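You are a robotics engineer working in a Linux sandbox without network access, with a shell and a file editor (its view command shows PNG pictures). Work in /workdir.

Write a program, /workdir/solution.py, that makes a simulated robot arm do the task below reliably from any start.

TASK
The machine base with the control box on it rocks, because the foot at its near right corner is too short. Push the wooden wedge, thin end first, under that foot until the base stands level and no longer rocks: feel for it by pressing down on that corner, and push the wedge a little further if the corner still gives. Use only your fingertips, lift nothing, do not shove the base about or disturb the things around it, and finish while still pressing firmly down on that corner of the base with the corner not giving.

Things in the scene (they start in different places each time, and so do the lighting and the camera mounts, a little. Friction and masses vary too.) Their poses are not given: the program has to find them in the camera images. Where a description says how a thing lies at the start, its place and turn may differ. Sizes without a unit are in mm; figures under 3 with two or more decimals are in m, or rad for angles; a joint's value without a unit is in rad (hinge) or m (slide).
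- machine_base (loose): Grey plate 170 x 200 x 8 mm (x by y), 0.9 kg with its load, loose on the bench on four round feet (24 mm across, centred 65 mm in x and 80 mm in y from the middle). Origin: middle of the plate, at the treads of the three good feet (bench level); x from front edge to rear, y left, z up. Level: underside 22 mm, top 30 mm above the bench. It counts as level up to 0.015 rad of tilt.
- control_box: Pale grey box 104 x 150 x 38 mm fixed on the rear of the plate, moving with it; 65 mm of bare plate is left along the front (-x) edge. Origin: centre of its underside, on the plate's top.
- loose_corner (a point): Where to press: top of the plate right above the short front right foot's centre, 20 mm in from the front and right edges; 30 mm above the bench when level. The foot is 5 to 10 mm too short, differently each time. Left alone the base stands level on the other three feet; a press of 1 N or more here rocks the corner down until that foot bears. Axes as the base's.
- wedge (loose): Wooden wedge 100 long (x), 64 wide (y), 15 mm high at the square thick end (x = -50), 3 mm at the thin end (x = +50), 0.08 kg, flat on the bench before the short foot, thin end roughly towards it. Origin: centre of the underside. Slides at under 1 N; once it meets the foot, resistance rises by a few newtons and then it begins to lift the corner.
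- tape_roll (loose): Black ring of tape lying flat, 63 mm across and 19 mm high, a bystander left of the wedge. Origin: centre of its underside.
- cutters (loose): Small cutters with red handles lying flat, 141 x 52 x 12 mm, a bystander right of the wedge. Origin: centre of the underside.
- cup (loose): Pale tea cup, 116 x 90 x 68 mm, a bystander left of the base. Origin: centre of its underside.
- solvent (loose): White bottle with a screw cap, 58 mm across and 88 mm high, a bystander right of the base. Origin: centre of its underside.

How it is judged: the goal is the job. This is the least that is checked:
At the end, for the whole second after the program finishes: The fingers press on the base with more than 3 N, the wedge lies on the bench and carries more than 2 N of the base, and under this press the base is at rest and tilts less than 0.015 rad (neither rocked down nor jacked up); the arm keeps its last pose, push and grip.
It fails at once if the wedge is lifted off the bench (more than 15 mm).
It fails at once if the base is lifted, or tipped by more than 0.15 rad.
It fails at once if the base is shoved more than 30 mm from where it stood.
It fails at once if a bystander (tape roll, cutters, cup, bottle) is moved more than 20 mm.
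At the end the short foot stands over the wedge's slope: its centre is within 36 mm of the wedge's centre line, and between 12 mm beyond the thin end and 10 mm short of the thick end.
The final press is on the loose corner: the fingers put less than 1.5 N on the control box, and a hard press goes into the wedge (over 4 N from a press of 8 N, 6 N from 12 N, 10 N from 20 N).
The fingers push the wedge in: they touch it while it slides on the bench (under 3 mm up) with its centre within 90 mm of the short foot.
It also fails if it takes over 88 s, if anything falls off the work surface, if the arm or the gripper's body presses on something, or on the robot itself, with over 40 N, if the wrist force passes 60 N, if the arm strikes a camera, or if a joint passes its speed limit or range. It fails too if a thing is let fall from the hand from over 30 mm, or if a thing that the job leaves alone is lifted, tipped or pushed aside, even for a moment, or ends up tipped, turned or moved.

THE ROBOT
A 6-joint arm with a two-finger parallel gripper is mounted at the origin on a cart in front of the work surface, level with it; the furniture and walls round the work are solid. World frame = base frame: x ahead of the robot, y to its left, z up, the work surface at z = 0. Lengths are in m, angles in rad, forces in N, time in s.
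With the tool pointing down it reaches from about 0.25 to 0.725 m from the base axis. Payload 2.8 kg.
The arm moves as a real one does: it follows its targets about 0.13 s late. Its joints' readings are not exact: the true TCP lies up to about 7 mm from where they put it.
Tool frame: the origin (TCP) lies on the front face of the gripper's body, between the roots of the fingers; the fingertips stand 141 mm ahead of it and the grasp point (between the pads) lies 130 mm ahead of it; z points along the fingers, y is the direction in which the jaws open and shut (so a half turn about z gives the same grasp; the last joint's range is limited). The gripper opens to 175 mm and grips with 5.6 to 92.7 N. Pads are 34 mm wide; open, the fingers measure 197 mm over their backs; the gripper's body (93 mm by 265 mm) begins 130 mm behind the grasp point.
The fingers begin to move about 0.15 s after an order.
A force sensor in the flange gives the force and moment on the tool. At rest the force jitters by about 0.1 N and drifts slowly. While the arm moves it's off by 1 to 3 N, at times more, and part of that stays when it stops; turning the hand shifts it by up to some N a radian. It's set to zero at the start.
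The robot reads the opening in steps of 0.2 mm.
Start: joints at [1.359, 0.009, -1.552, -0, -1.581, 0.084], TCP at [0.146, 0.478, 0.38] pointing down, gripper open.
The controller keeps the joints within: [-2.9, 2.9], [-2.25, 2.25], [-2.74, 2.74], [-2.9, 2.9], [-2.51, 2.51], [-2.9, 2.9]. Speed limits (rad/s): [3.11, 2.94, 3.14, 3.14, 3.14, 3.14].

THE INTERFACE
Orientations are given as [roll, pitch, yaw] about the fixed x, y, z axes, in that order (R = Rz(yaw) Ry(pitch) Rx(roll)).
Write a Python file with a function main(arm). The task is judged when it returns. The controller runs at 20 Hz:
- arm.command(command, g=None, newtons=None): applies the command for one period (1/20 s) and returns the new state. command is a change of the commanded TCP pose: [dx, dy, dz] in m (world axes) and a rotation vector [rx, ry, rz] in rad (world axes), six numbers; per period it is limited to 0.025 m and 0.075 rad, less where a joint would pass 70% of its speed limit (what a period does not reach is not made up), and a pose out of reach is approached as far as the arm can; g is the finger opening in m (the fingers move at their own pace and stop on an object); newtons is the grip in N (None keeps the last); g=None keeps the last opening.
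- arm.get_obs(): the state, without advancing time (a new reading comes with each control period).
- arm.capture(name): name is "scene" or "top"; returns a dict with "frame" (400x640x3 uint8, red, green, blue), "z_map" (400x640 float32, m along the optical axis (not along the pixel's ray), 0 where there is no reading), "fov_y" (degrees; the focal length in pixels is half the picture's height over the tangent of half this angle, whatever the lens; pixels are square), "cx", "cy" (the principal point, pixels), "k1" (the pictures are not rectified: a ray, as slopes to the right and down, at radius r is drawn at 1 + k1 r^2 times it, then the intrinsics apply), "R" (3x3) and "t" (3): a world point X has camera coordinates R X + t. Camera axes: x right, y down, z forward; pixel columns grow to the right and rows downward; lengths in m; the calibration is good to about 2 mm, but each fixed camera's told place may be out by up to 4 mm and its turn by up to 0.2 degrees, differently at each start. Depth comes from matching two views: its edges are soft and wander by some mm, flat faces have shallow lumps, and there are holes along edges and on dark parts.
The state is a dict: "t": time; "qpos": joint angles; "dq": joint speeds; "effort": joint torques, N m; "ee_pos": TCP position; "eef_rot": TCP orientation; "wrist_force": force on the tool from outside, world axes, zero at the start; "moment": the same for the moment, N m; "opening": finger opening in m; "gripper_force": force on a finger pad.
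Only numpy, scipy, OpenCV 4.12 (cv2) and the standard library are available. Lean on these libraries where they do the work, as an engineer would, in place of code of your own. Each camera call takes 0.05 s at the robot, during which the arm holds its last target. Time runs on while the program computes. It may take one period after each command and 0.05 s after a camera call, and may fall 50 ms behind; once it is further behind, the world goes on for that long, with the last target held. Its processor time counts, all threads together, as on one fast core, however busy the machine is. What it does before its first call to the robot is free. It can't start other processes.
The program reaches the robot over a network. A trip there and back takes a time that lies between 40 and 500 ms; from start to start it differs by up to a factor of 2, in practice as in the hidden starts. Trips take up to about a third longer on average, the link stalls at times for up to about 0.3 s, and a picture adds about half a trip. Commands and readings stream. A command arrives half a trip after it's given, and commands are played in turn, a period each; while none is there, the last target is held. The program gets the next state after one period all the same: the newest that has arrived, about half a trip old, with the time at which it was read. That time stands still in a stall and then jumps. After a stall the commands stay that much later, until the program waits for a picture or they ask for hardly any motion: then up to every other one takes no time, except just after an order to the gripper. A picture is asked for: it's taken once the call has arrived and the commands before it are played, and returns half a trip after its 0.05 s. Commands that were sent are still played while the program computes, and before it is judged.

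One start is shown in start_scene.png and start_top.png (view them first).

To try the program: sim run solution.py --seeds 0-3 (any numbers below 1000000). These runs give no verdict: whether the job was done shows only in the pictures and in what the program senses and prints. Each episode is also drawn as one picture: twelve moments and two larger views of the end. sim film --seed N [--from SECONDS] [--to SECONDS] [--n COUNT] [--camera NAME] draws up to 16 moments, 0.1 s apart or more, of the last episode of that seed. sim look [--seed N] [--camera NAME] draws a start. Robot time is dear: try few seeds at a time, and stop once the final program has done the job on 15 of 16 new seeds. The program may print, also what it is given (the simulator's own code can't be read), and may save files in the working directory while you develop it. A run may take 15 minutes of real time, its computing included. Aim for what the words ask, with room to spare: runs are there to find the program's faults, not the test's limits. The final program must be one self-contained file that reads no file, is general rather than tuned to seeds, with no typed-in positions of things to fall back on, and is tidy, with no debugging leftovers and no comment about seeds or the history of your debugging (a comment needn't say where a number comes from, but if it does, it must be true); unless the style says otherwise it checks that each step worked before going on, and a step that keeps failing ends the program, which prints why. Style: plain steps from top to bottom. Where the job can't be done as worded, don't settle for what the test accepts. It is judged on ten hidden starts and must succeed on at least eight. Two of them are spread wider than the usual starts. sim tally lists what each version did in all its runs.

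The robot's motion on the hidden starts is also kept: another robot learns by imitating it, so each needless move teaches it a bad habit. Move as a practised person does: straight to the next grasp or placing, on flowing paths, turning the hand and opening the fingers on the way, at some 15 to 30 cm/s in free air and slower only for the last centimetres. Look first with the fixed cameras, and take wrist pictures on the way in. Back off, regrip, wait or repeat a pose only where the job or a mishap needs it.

View /workdir/start_scene.png

View /workdir/start_top.png

```bash
cd /workdir; ls -la; sim --help; sim run --help; sim look --help; sim film --help; nproc; python3 -V
```

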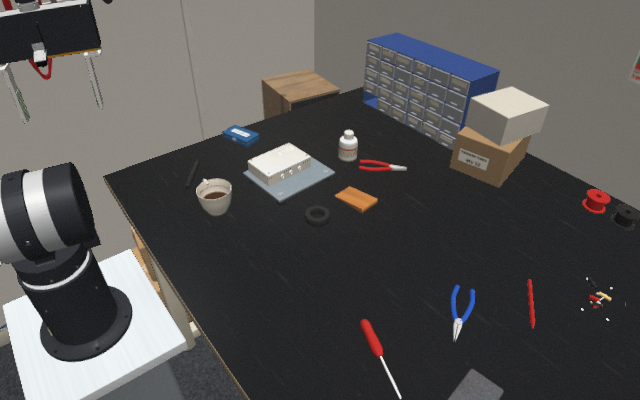

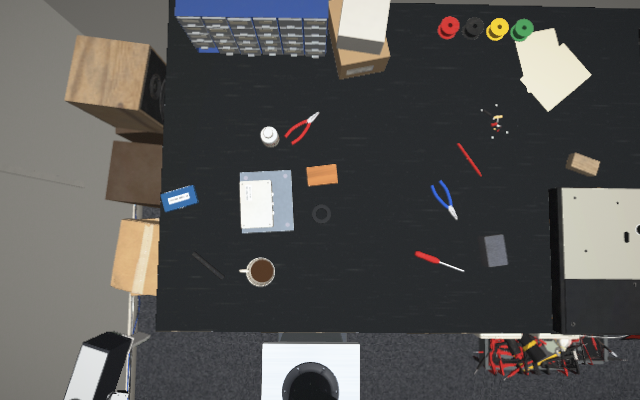

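```text
total 680
drwxr-xr-x  3 agent agent   4096 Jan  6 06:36 .
drwxr-xr-x 23 root  root    4096 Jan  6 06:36 ..
drwxr-xr-x  2 agent agent   4096 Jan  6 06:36 pics
-rw-r--r--  1 agent agent 388377 Jan  1  1970 start_scene.png
-rw-r--r--  1 agent agent 294406 Jan  1  1970 start_top.png
usage: sim [-h] {run,look,film,tally} ...

positional arguments:
  {run,look,film,tally}

options:
  -h, --help            show this help message and exit
usage: sim run [-h] [--seeds SEEDS] [--film] program

positional arguments:
  program

options:
  -h, --help     show this help message and exit
  --seeds SEEDS
  --film
usage: sim look [-h] [--seed SEED] [--camera CAMERA]

options:
  -h, --help       show this help message and exit
  --seed SEED
  --camera CAMERA
usage: sim film [-h] [--seed SEED] [--from START] [--to STOP] [--n N]
                [--camera CAMERA]

options:
  -h, --help       show this help message and exit
  --seed SEED
  --from START
  --to STOP
  --n N
  --camera CAMERA
4
Python 3.13.15
```

```bash
cd /workdir; mkdir -p dev; cat > dev/grab.py <<'E'
import numpy as np, pickle, time, os
def main(arm):
    s=arm.get_obs(); print(s)
    d={}
    for n in ("top","scene","top"):
        d[n+str(len(d))]=arm.capture(n); print(arm.get_obs()["t"])
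    for k,c in d.items(): print(k,{a:b for a,b in c.items() if a not in("frame","z_map")})
    i=0
    while os.path.exists(f"/workdir/dev/cap{i}.pkl"): i+=1
    pickle.dump(d,open(f"/workdir/dev/cap{i}.pkl","wb"))
E
time sim run dev/grab.py --seeds 0-5 | cut -c1-400| head -90; ls dev pics; python3 -c "import matplotlib"
```

```text
seed 0: ran (1.82 s)
  peaks (forces smoothed over 0.04 s; joint_speed as a share of its limit): {'wrist_N': 0.02, 'joint_speed': 0.0}
  printed:
    {'t': 0.0, 'qpos': array([ 1.35859891e+00,  8.92886455e-03, -1.55299676e+00,  1.10961649e-04,
           -1.58089102e+00,  8.35963385e-02]), 'dq': array([ 8.45679110e-04, -4.96791259e-04, -1.41815011e-03, -2.98216533e-04,
           -1.51107879e-03,  1.79951930e-05]), 'effort': array([ 9.76041373e-03, -2.60982247e+01,  2.55922281e+01, -1.53203684e+00,
           -6.97467773e-02,  5.26598270e-03]), 'ee_pos': array([0.14569506, 0.47812239, 0.37920411]), 'eef_rot': array([-3.14158429e+00,  1.22897964e-03,  1.27500363e+00]), 'wrist_force': array([0., 0., 0.]), 'moment': array([-6.13475600e-05, -8.63179768e-04,  5.22146419e-04]), 'gripper_force': 0.0, 'opening': 0.174898}
    0.125
    0.2667
    0.4833
    top0 {'fov_y': 52.04377999635049, 'cx': 321.3840324880589, 'cy': 201.72542051164578, 'k1': -0.013220669930125262, 'R': array([[ 0.00410985, -0.99999018,  0.00165908],
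           [-0.99821447, -0.00420141, -0.05958379],
           [ 0.05959017, -0.00141124, -0.99822193]]), 't': array([-0.00737175,  0.60741412,  1.329483  ])}
    scene1 {'fov_y': 49.530873667883334, 'cx': 319.4598452796648, 'cy': 202.75017406424874, 'k1': -0.10173855089487503, 'R': array([[ 0.76969547, -0.63791016, -0.02528872],
           [-0.40338971, -0.45525955, -0.79373514],
           [ 0.49481878,  0.62113555, -0.60773761]]), 't': array([-0.46706367,  0.25785148,  0.84083647])}
    top2 {'fov_y': 52.04377999635049, 'cx': 321.3840324880589, 'cy': 201.72542051164578, 'k1': -0.013220669930125262, 'R': array([[ 0.00410985, -0.99999018,  0.00165908],
           [-0.99821447, -0.00420141, -0.05958379],
           [ 0.05959017, -0.00141124, -0.99822193]]), 't': array([-0.00737175,  0.60741412,  1.329483  ])}
seed 1: ran (1.78 s)
  peaks (forces smoothed over 0.04 s; joint_speed as a share of its limit): {'wrist_N': 0.02, 'joint_speed': 0.0}
  printed:
    {'t': 0.0, 'qpos': array([ 1.35860065e+00,  8.93045248e-03, -1.55299917e+00,  1.09236949e-04,
           -1.58089053e+00,  8.36009216e-02]), 'dq': array([-0.00019714,  0.00023832, -0.00119574,  0.00026664,  0.00139075,
            0.00133379]), 'effort': array([ 1.26291937e-02, -2.61155722e+01,  2.55987757e+01, -1.53007222e+00,
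           -5.51281133e-02,  1.22937089e-02]), 'ee_pos': array([0.1456946 , 0.47812219, 0.37920221]), 'eef_rot': array([-3.14158630e+00,  1.23233824e-03,  1.27500077e+00]), 'wrist_force': array([0., 0., 0.]), 'moment': array([0.01000474, 0.00666944, 0.0037699 ]), 'gripper_force': 0.0, 'opening': 0.174898}
    0.1167
    0.2833
    0.45
    top0 {'fov_y': 52.04377999635049, 'cx': 321.3840324880589, 'cy': 201.72542051164578, 'k1': -0.013220669930125262, 'R': array([[-0.01938421, -0.99978638,  0.00717235],
           [-0.99920501,  0.01912199, -0.03498125],
           [ 0.03483663, -0.00784474, -0.99936223]]), 't': array([-0.0138817 ,  0.57682928,  1.34100506])}
    scene1 {'fov_y': 49.530873667883334, 'cx': 319.4598452796648, 'cy': 202.75017406424874, 'k1': -0.10173855089487503, 'R': array([[ 0.77235749, -0.63518309, -0.00251887],
           [-0.38523779, -0.46527357, -0.79693936],
           [ 0.50503044,  0.61649245, -0.60405406]]), 't': array([-0.48180355,  0.27003956,  0.81856134])}
    top2 {'fov_y': 52.04377999635049, 'cx': 321.3840324880589, 'cy': 201.72542051164578, 'k1': -0.013220669930125262, 'R': array([[-0.01938421, -0.99978638,  0.00717235],
           [-0.99920501,  0.01912199, -0.03498125],
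           [ 0.03483663, -0.00784474, -0.99936223]]), 't': array([-0.0138817 ,  0.57682928,  1.34100506])}
seed 2: ran (1.85 s)
  peaks (forces smoothed over 0.04 s; joint_speed as a share of its limit): {'wrist_N': 0.02, 'joint_speed': 0.0}
  printed:
    {'t': 0.0, 'qpos': array([ 1.35860298e+00,  8.93051178e-03, -1.55299806e+00,  1.10800071e-04,
           -1.58089242e+00,  8.36023117e-02]), 'dq': array([-0.00038519, -0.0007032 ,  0.00105096,  0.00087349,  0.00066006,
           -0.00109084]), 'effort': array([ 9.80793807e-03, -2.61272334e+01,  2.55917111e+01, -1.53230057e+00,
           -6.85463889e-02, -9.55504497e-03]), 'ee_pos': array([0.14569304, 0.47812242, 0.37920265]), 'eef_rot': array([-3.14158482e+00,  1.23329590e-03,  1.27500172e+00]), 'wrist_force': array([0., 0., 0.]), 'moment': array([-0.00015358,  0.00145347,  0.00109605]), 'gripper_force': 0.0, 'opening': 0.174898}
    0.2167
    0.35
    0.5167
    top0 {'fov_y': 52.04377999635049, 'cx': 321.3840324880589, 'cy': 201.72542051164578, 'k1': -0.013220669930125262, 'R': array([[-0.02911034, -0.99956806, -0.00403455],
           [-0.99799513,  0.02929099, -0.05610491],
           [ 0.05619886,  0.00239322, -0.99841673]]), 't': array([-3.91988356e-04,  5.91308705e-01,  1.35603529e+00])}
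    scene1 {'fov_y': 49.530873667883334, 'cx': 319.4598452796648, 'cy': 202.75017406424874, 'k1': -0.10173855089487503, 'R': array([[ 0.7771671 , -0.62928187,  0.00395378],
           [-0.38282105, -0.47775436, -0.79069515],
           [ 0.49945905,  0.61298866, -0.61219732]]), 't': array([-0.48005395,  0.24483376,  0.84768502])}
    top2 {'fov_y': 52.04377999635049, 'cx': 321.3840324880589, 'cy': 201.72542051164578, 'k1': -0.013220669930125262, 'R': array([[-0.02911034, -0.99956806, -0.00403455],
           [-0.99799513,  0.02929099, -0.05610491],
           [ 0.05619886,  0.00239322, -0.99841673]]), 't': array([-3.91988356e-04,  5.91308705e-01,  1.35603529e+00])}
seed 3: ran (1.89 s)
  peaks (forces smoothed over 0.04 s; joint_speed as a share of its limit): {'wrist_N': 0.02, 'joint_speed': 0.0}
  printed:
    {'t': 0.0, 'qpos': array([ 1.35860130e+00,  8.93020002e-03, -1.55299979e+00,  1.10603164e-04,
           -1.58088820e+00,  8.36000086e-02]), 'dq': array([-0.00063353,  0.00072595,  0.00025703,  0.00117367, -0.00055159,
           -0.00073671]), 'effort': array([-1.26438505e-03, -2.61468253e+01,  2.55887308e+01, -1.51745881e+00,
           -6.23037146e-02, -1.92279995e-03]), 'ee_pos': array([0.14569402, 0.47812279, 0.37920196]), 'eef_rot': array([-3.14158478e+00,  1.23049092e-03,  1.27500234e+00]), 'wrist_force': array([0., 0., 0.]), 'moment': array([-0.00787618,  0.00123363,  0.00600421]), 'gripper_force': 0.0, 'opening': 0.174898}
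    0.1417
    0.3417
    0.55
    top0 {'fov_y': 52.04377999635049, 'cx': 321.3840324880589, 'cy': 201.72542051164578, 'k1': -0.013220669930125262, 'R': array([[-0.01259586, -0.99991198, -0.00416922],
           [-0.99900579,  0.01276255, -0.04271466],
           [ 0.04276411,  0.00362705, -0.99907861]]), 't': array([-0.00907425,  0.58818415,  1.35856639])}
    scene1 {'fov_y': 49.530873667883334, 'cx': 319.4598452796648, 'cy': 202.75017406424874, 'k1': -0.10173855089487503, 'R': array([[ 0.79656393, -0.60417491,  0.0214144 ],
           [-0.35170761, -0.49193159, -0.79643272],
           [ 0.49171908,  0.62687797, -0.60434787]]), 't': array([-0.47607477,  0.24952383,  0.84327725])}
    top2 {'fov_y': 52.04377999635049, 'cx': 321.3840324880589, 'cy': 201.72542051164578, 'k1': -0.013220669930125262, 'R': array([[-0.01259586, -0.99991198, -0.00416922],
           [-0.99900579,  0.01276255, -0.04271466],
           [ 0.04276411,  0.00362705, -0.99907861]]), 't': array([-0.00907425,  0.58818415,  1.35856639])}
seed 4: ran (2.03 s)
  peaks (forces smoothed over 0.04 s; joint_speed as a share of its limit): {'wrist_N': 0.02, 'joint_speed': 0.0}
  printed:
    {'t': 0.0, 'qpos': array([ 1.35860106e+00,  8.93052542e-03, -1.55299855e+00,  1.11992496e-04,
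           -1.58089017e+00,  8.35998905e-02]), 'dq': array([-7.32211450e-05,  3.29584249e-04, -3.36931506e-04, -3.43723705e-04,
           -9.49698871e-04,  3.76706436e-04]), 'effort': array([ 7.50082981e-03, -2.61374977e+01,  2.55886715e+01, -1.52705441e+00,
           -8.03773463e-02, -7.26493531e-03]), 'ee_pos': array([0.14569374, 0.47812267, 0.37920234]), 'eef_rot': array([-3.14158348e+00,  1.23165790e-03,  1.27500223e+00]), 'wrist_force': array([0., 0., 0.]), 'moment': array([ 0.00139717, -0.00261318,  0.01222839]), 'gripper_force': 0.0, 'opening': 0.174898}
    0.1917
    0.45
    0.675
    top0 {'fov_y': 52.04377999635049, 'cx': 321.3840324880589, 'cy': 201.72542051164578, 'k1': -0.013220669930125262, 'R': array([[-0.03110839, -0.9994998 ,  0.00569342],
           [-0.99753567,  0.03068786, -0.06309396],
           [ 0.06288768, -0.00764214, -0.99799135]]), 't': array([-0.0061098 ,  0.61567954,  1.32160242])}
    scene1 {'fov_y': 49.530873667883334, 'cx': 319.4598452796648, 'cy': 202.75017406424874, 'k1': -0.10173855089487503, 'R': array([[ 0.77159332, -0.63610305,  0.00408197],
dev:
cap0.pkl
cap1.pkl
cap2.pkl
cap3.pkl
cap4.pkl
cap5.pkl
grab.py

pics:

real	0m25.174s
user	0m0.044s
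sys	0m0.015s
Traceback (most recent call last):
  File "<string>", line 1, in <module>
    import matplotlib
ModuleNotFoundError: No module named 'matplotlib'
```

```bash
cd /workdir; cat > dev/view.py <<'E'
import numpy as np, pickle, cv2
def cloud(c):
    h,w=c["z_map"].shape; f=h/2/np.tan(np.radians(c["fov_y"])/2)
    u,v=np.meshgrid(np.arange(w),np.arange(h))
    d=np.stack([(u-c["cx"])/f,(v-c["cy"])/f],-1); r=d.copy()
    for _ in range(8): r=d/(1+c["k1"]*(r**2).sum(-1,keepdims=True))
    P=np.concatenate([r,np.ones((h,w,1))],-1)*c["z_map"][...,None]
    return (P-c["t"])@c["R"]
if __name__=="__main__":
  rows=[]
  for i in range(4):
    d=pickle.load(open(f"dev/cap{i}.pkl","rb")); row=[]
    for k,(x,y) in (("top0",(210,110)),("scene1",(220,100))):
        c=d[k]; X=cloud(c)
        z=cv2.applyColorMap(np.clip((X[...,2]+.01)/.06*255,0,255).astype(np.uint8),cv2.COLORMAP_TURBO); z[c["z_map"]==0]=0
        for im in (c["frame"][...,::-1],z): row.append(cv2.resize(im[y:y+150,x:x+170],None,fx=3,fy=3,interpolation=cv2.INTER_NEAREST))
    rows.append(np.hstack(row))
  cv2.imwrite("dev/v.png",np.vstack(rows))
E
python3 dev/view.py
```

View /workdir/dev/v.png

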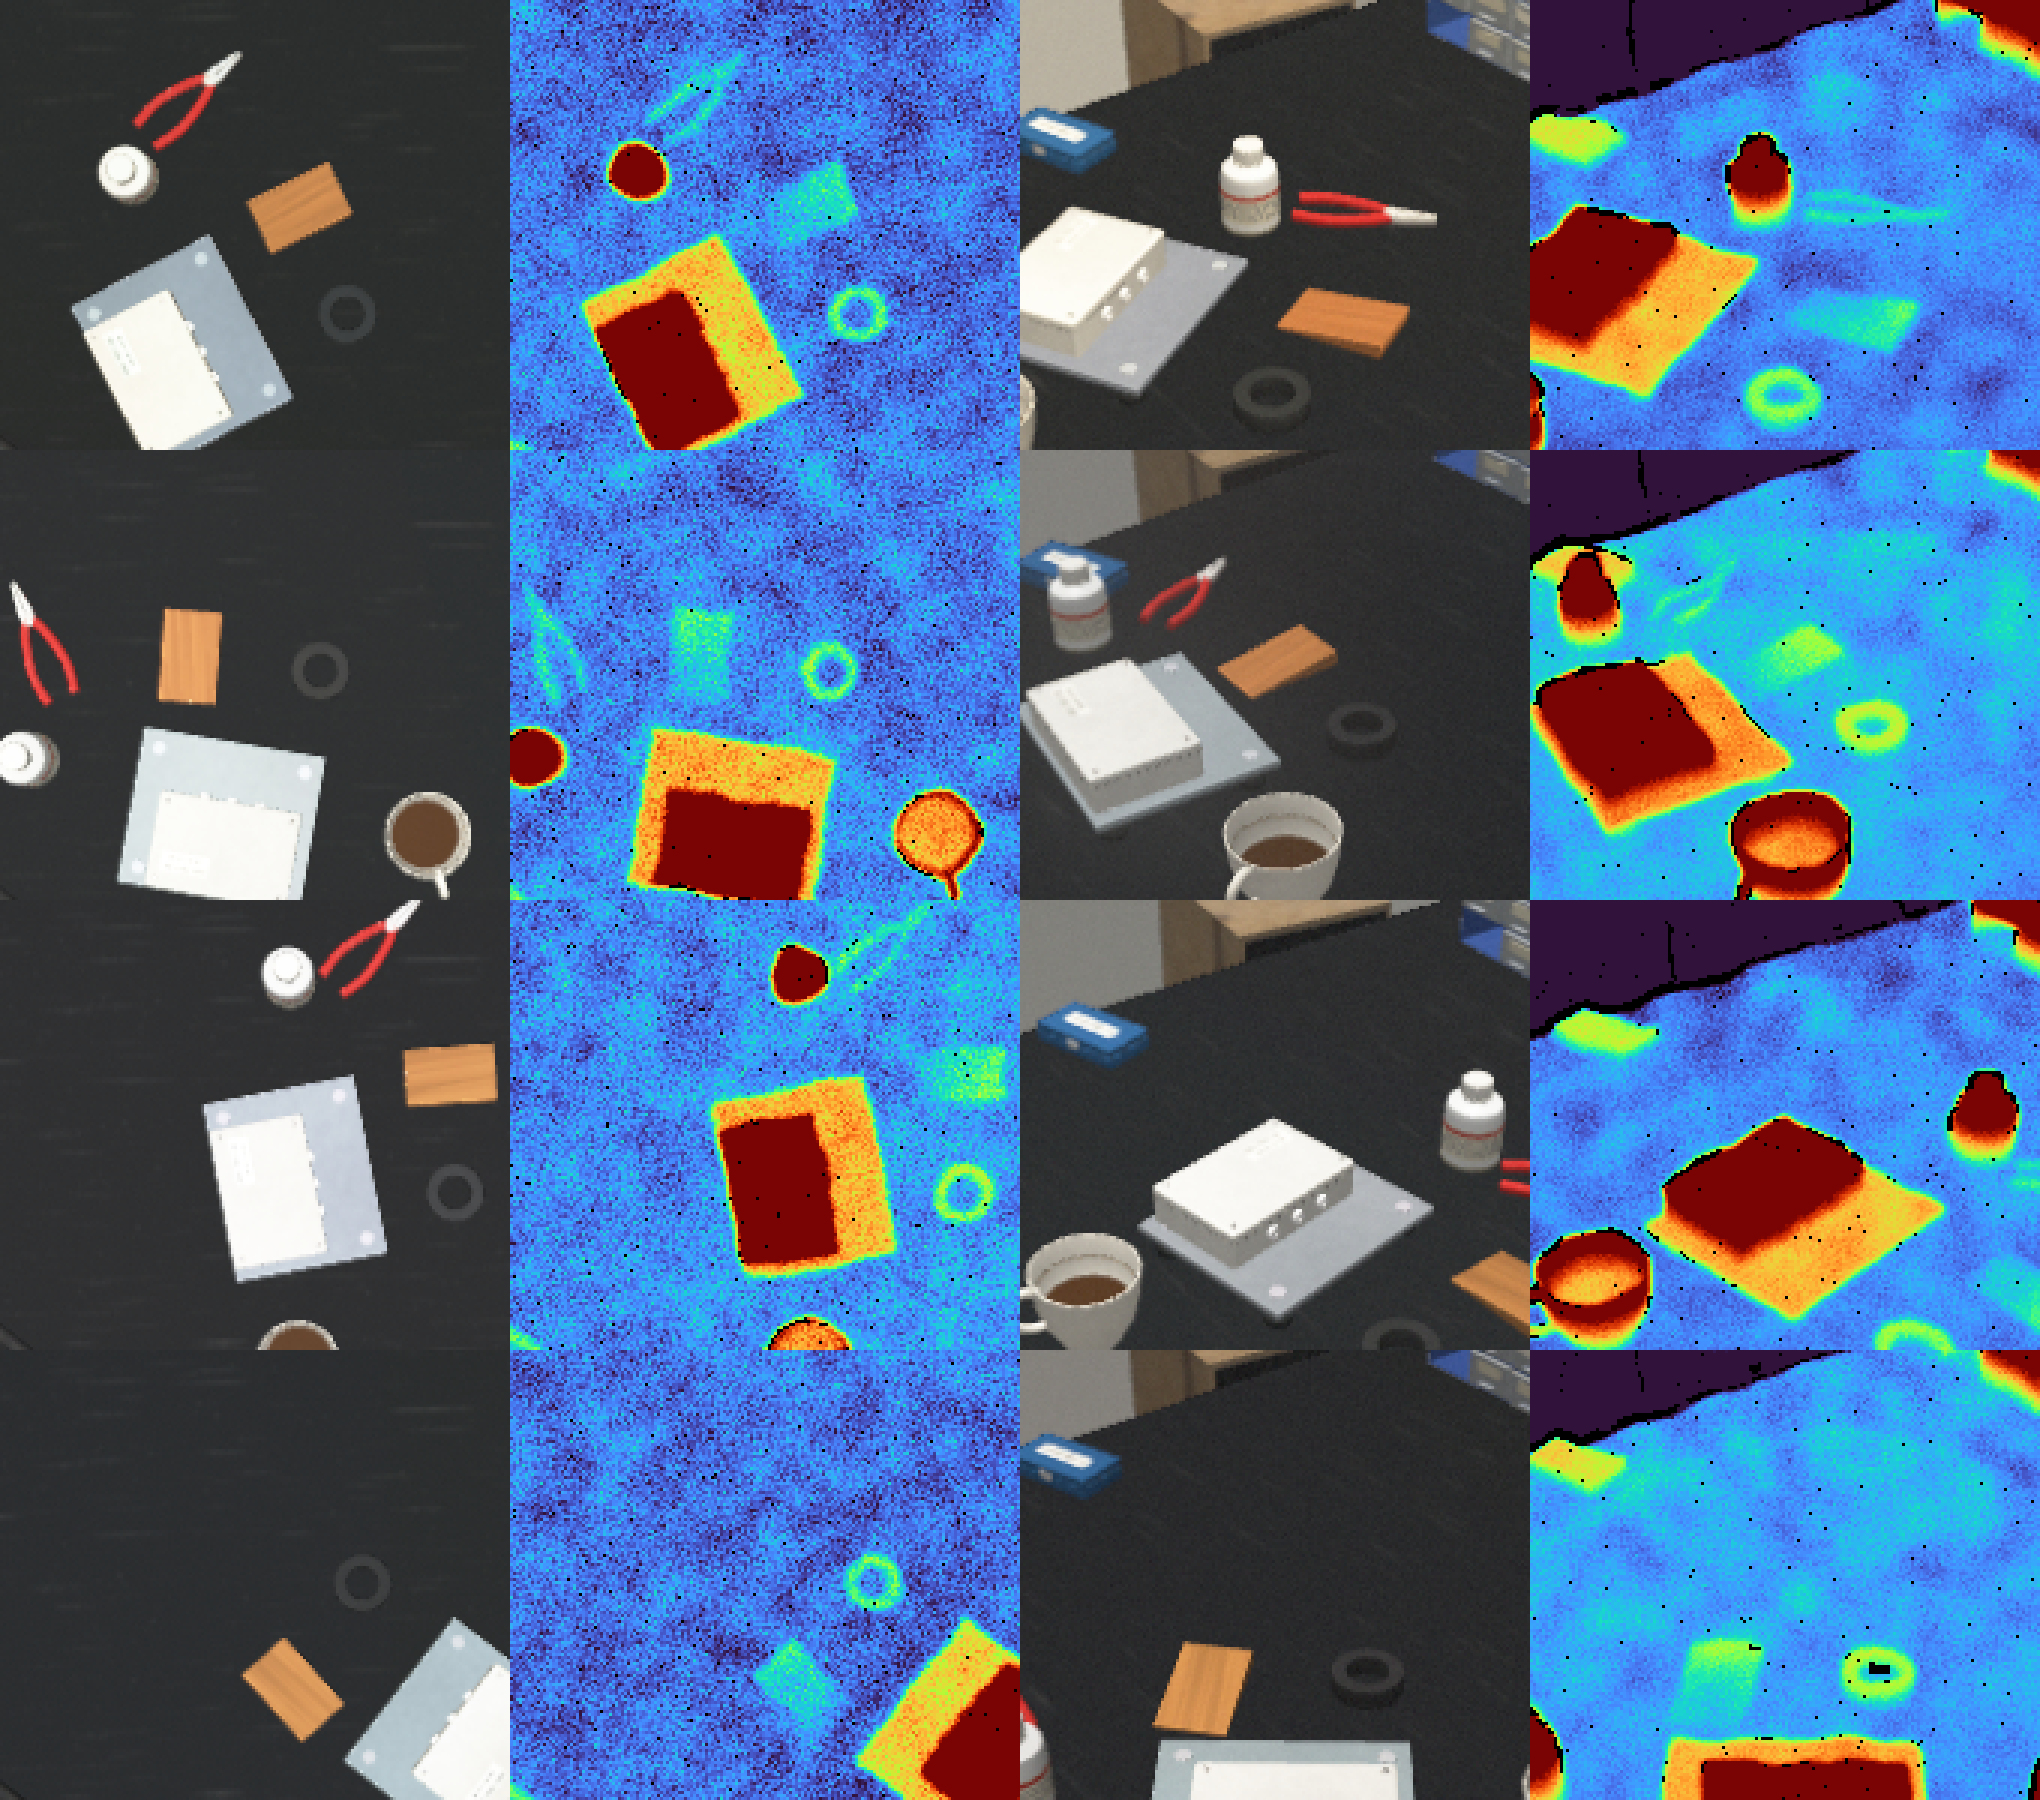

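```bash
cd /workdir; for s in 6 7 8 9 10 11 12 13 14 15; do sim look --seed $s --camera top; done; ls pics; sim look --seed 1; ls pics
```

```text
picture: /workdir/pics/look_1.png
picture: /workdir/pics/look_2.png
picture: /workdir/pics/look_3.png
picture: /workdir/pics/look_4.png
picture: /workdir/pics/look_5.png
picture: /workdir/pics/look_6.png
picture: /workdir/pics/look_7.png
picture: /workdir/pics/look_8.png
picture: /workdir/pics/look_9.png
picture: /workdir/pics/look_10.png
look_1.png
look_10.png
look_2.png
look_3.png
look_4.png
look_5.png
look_6.png
look_7.png
look_8.png
look_9.png
picture: /workdir/pics/look_11.png
look_1.png
look_10.png
look_11.png
look_2.png
look_3.png
look_4.png
look_5.png
look_6.png
look_7.png
look_8.png
look_9.png
```

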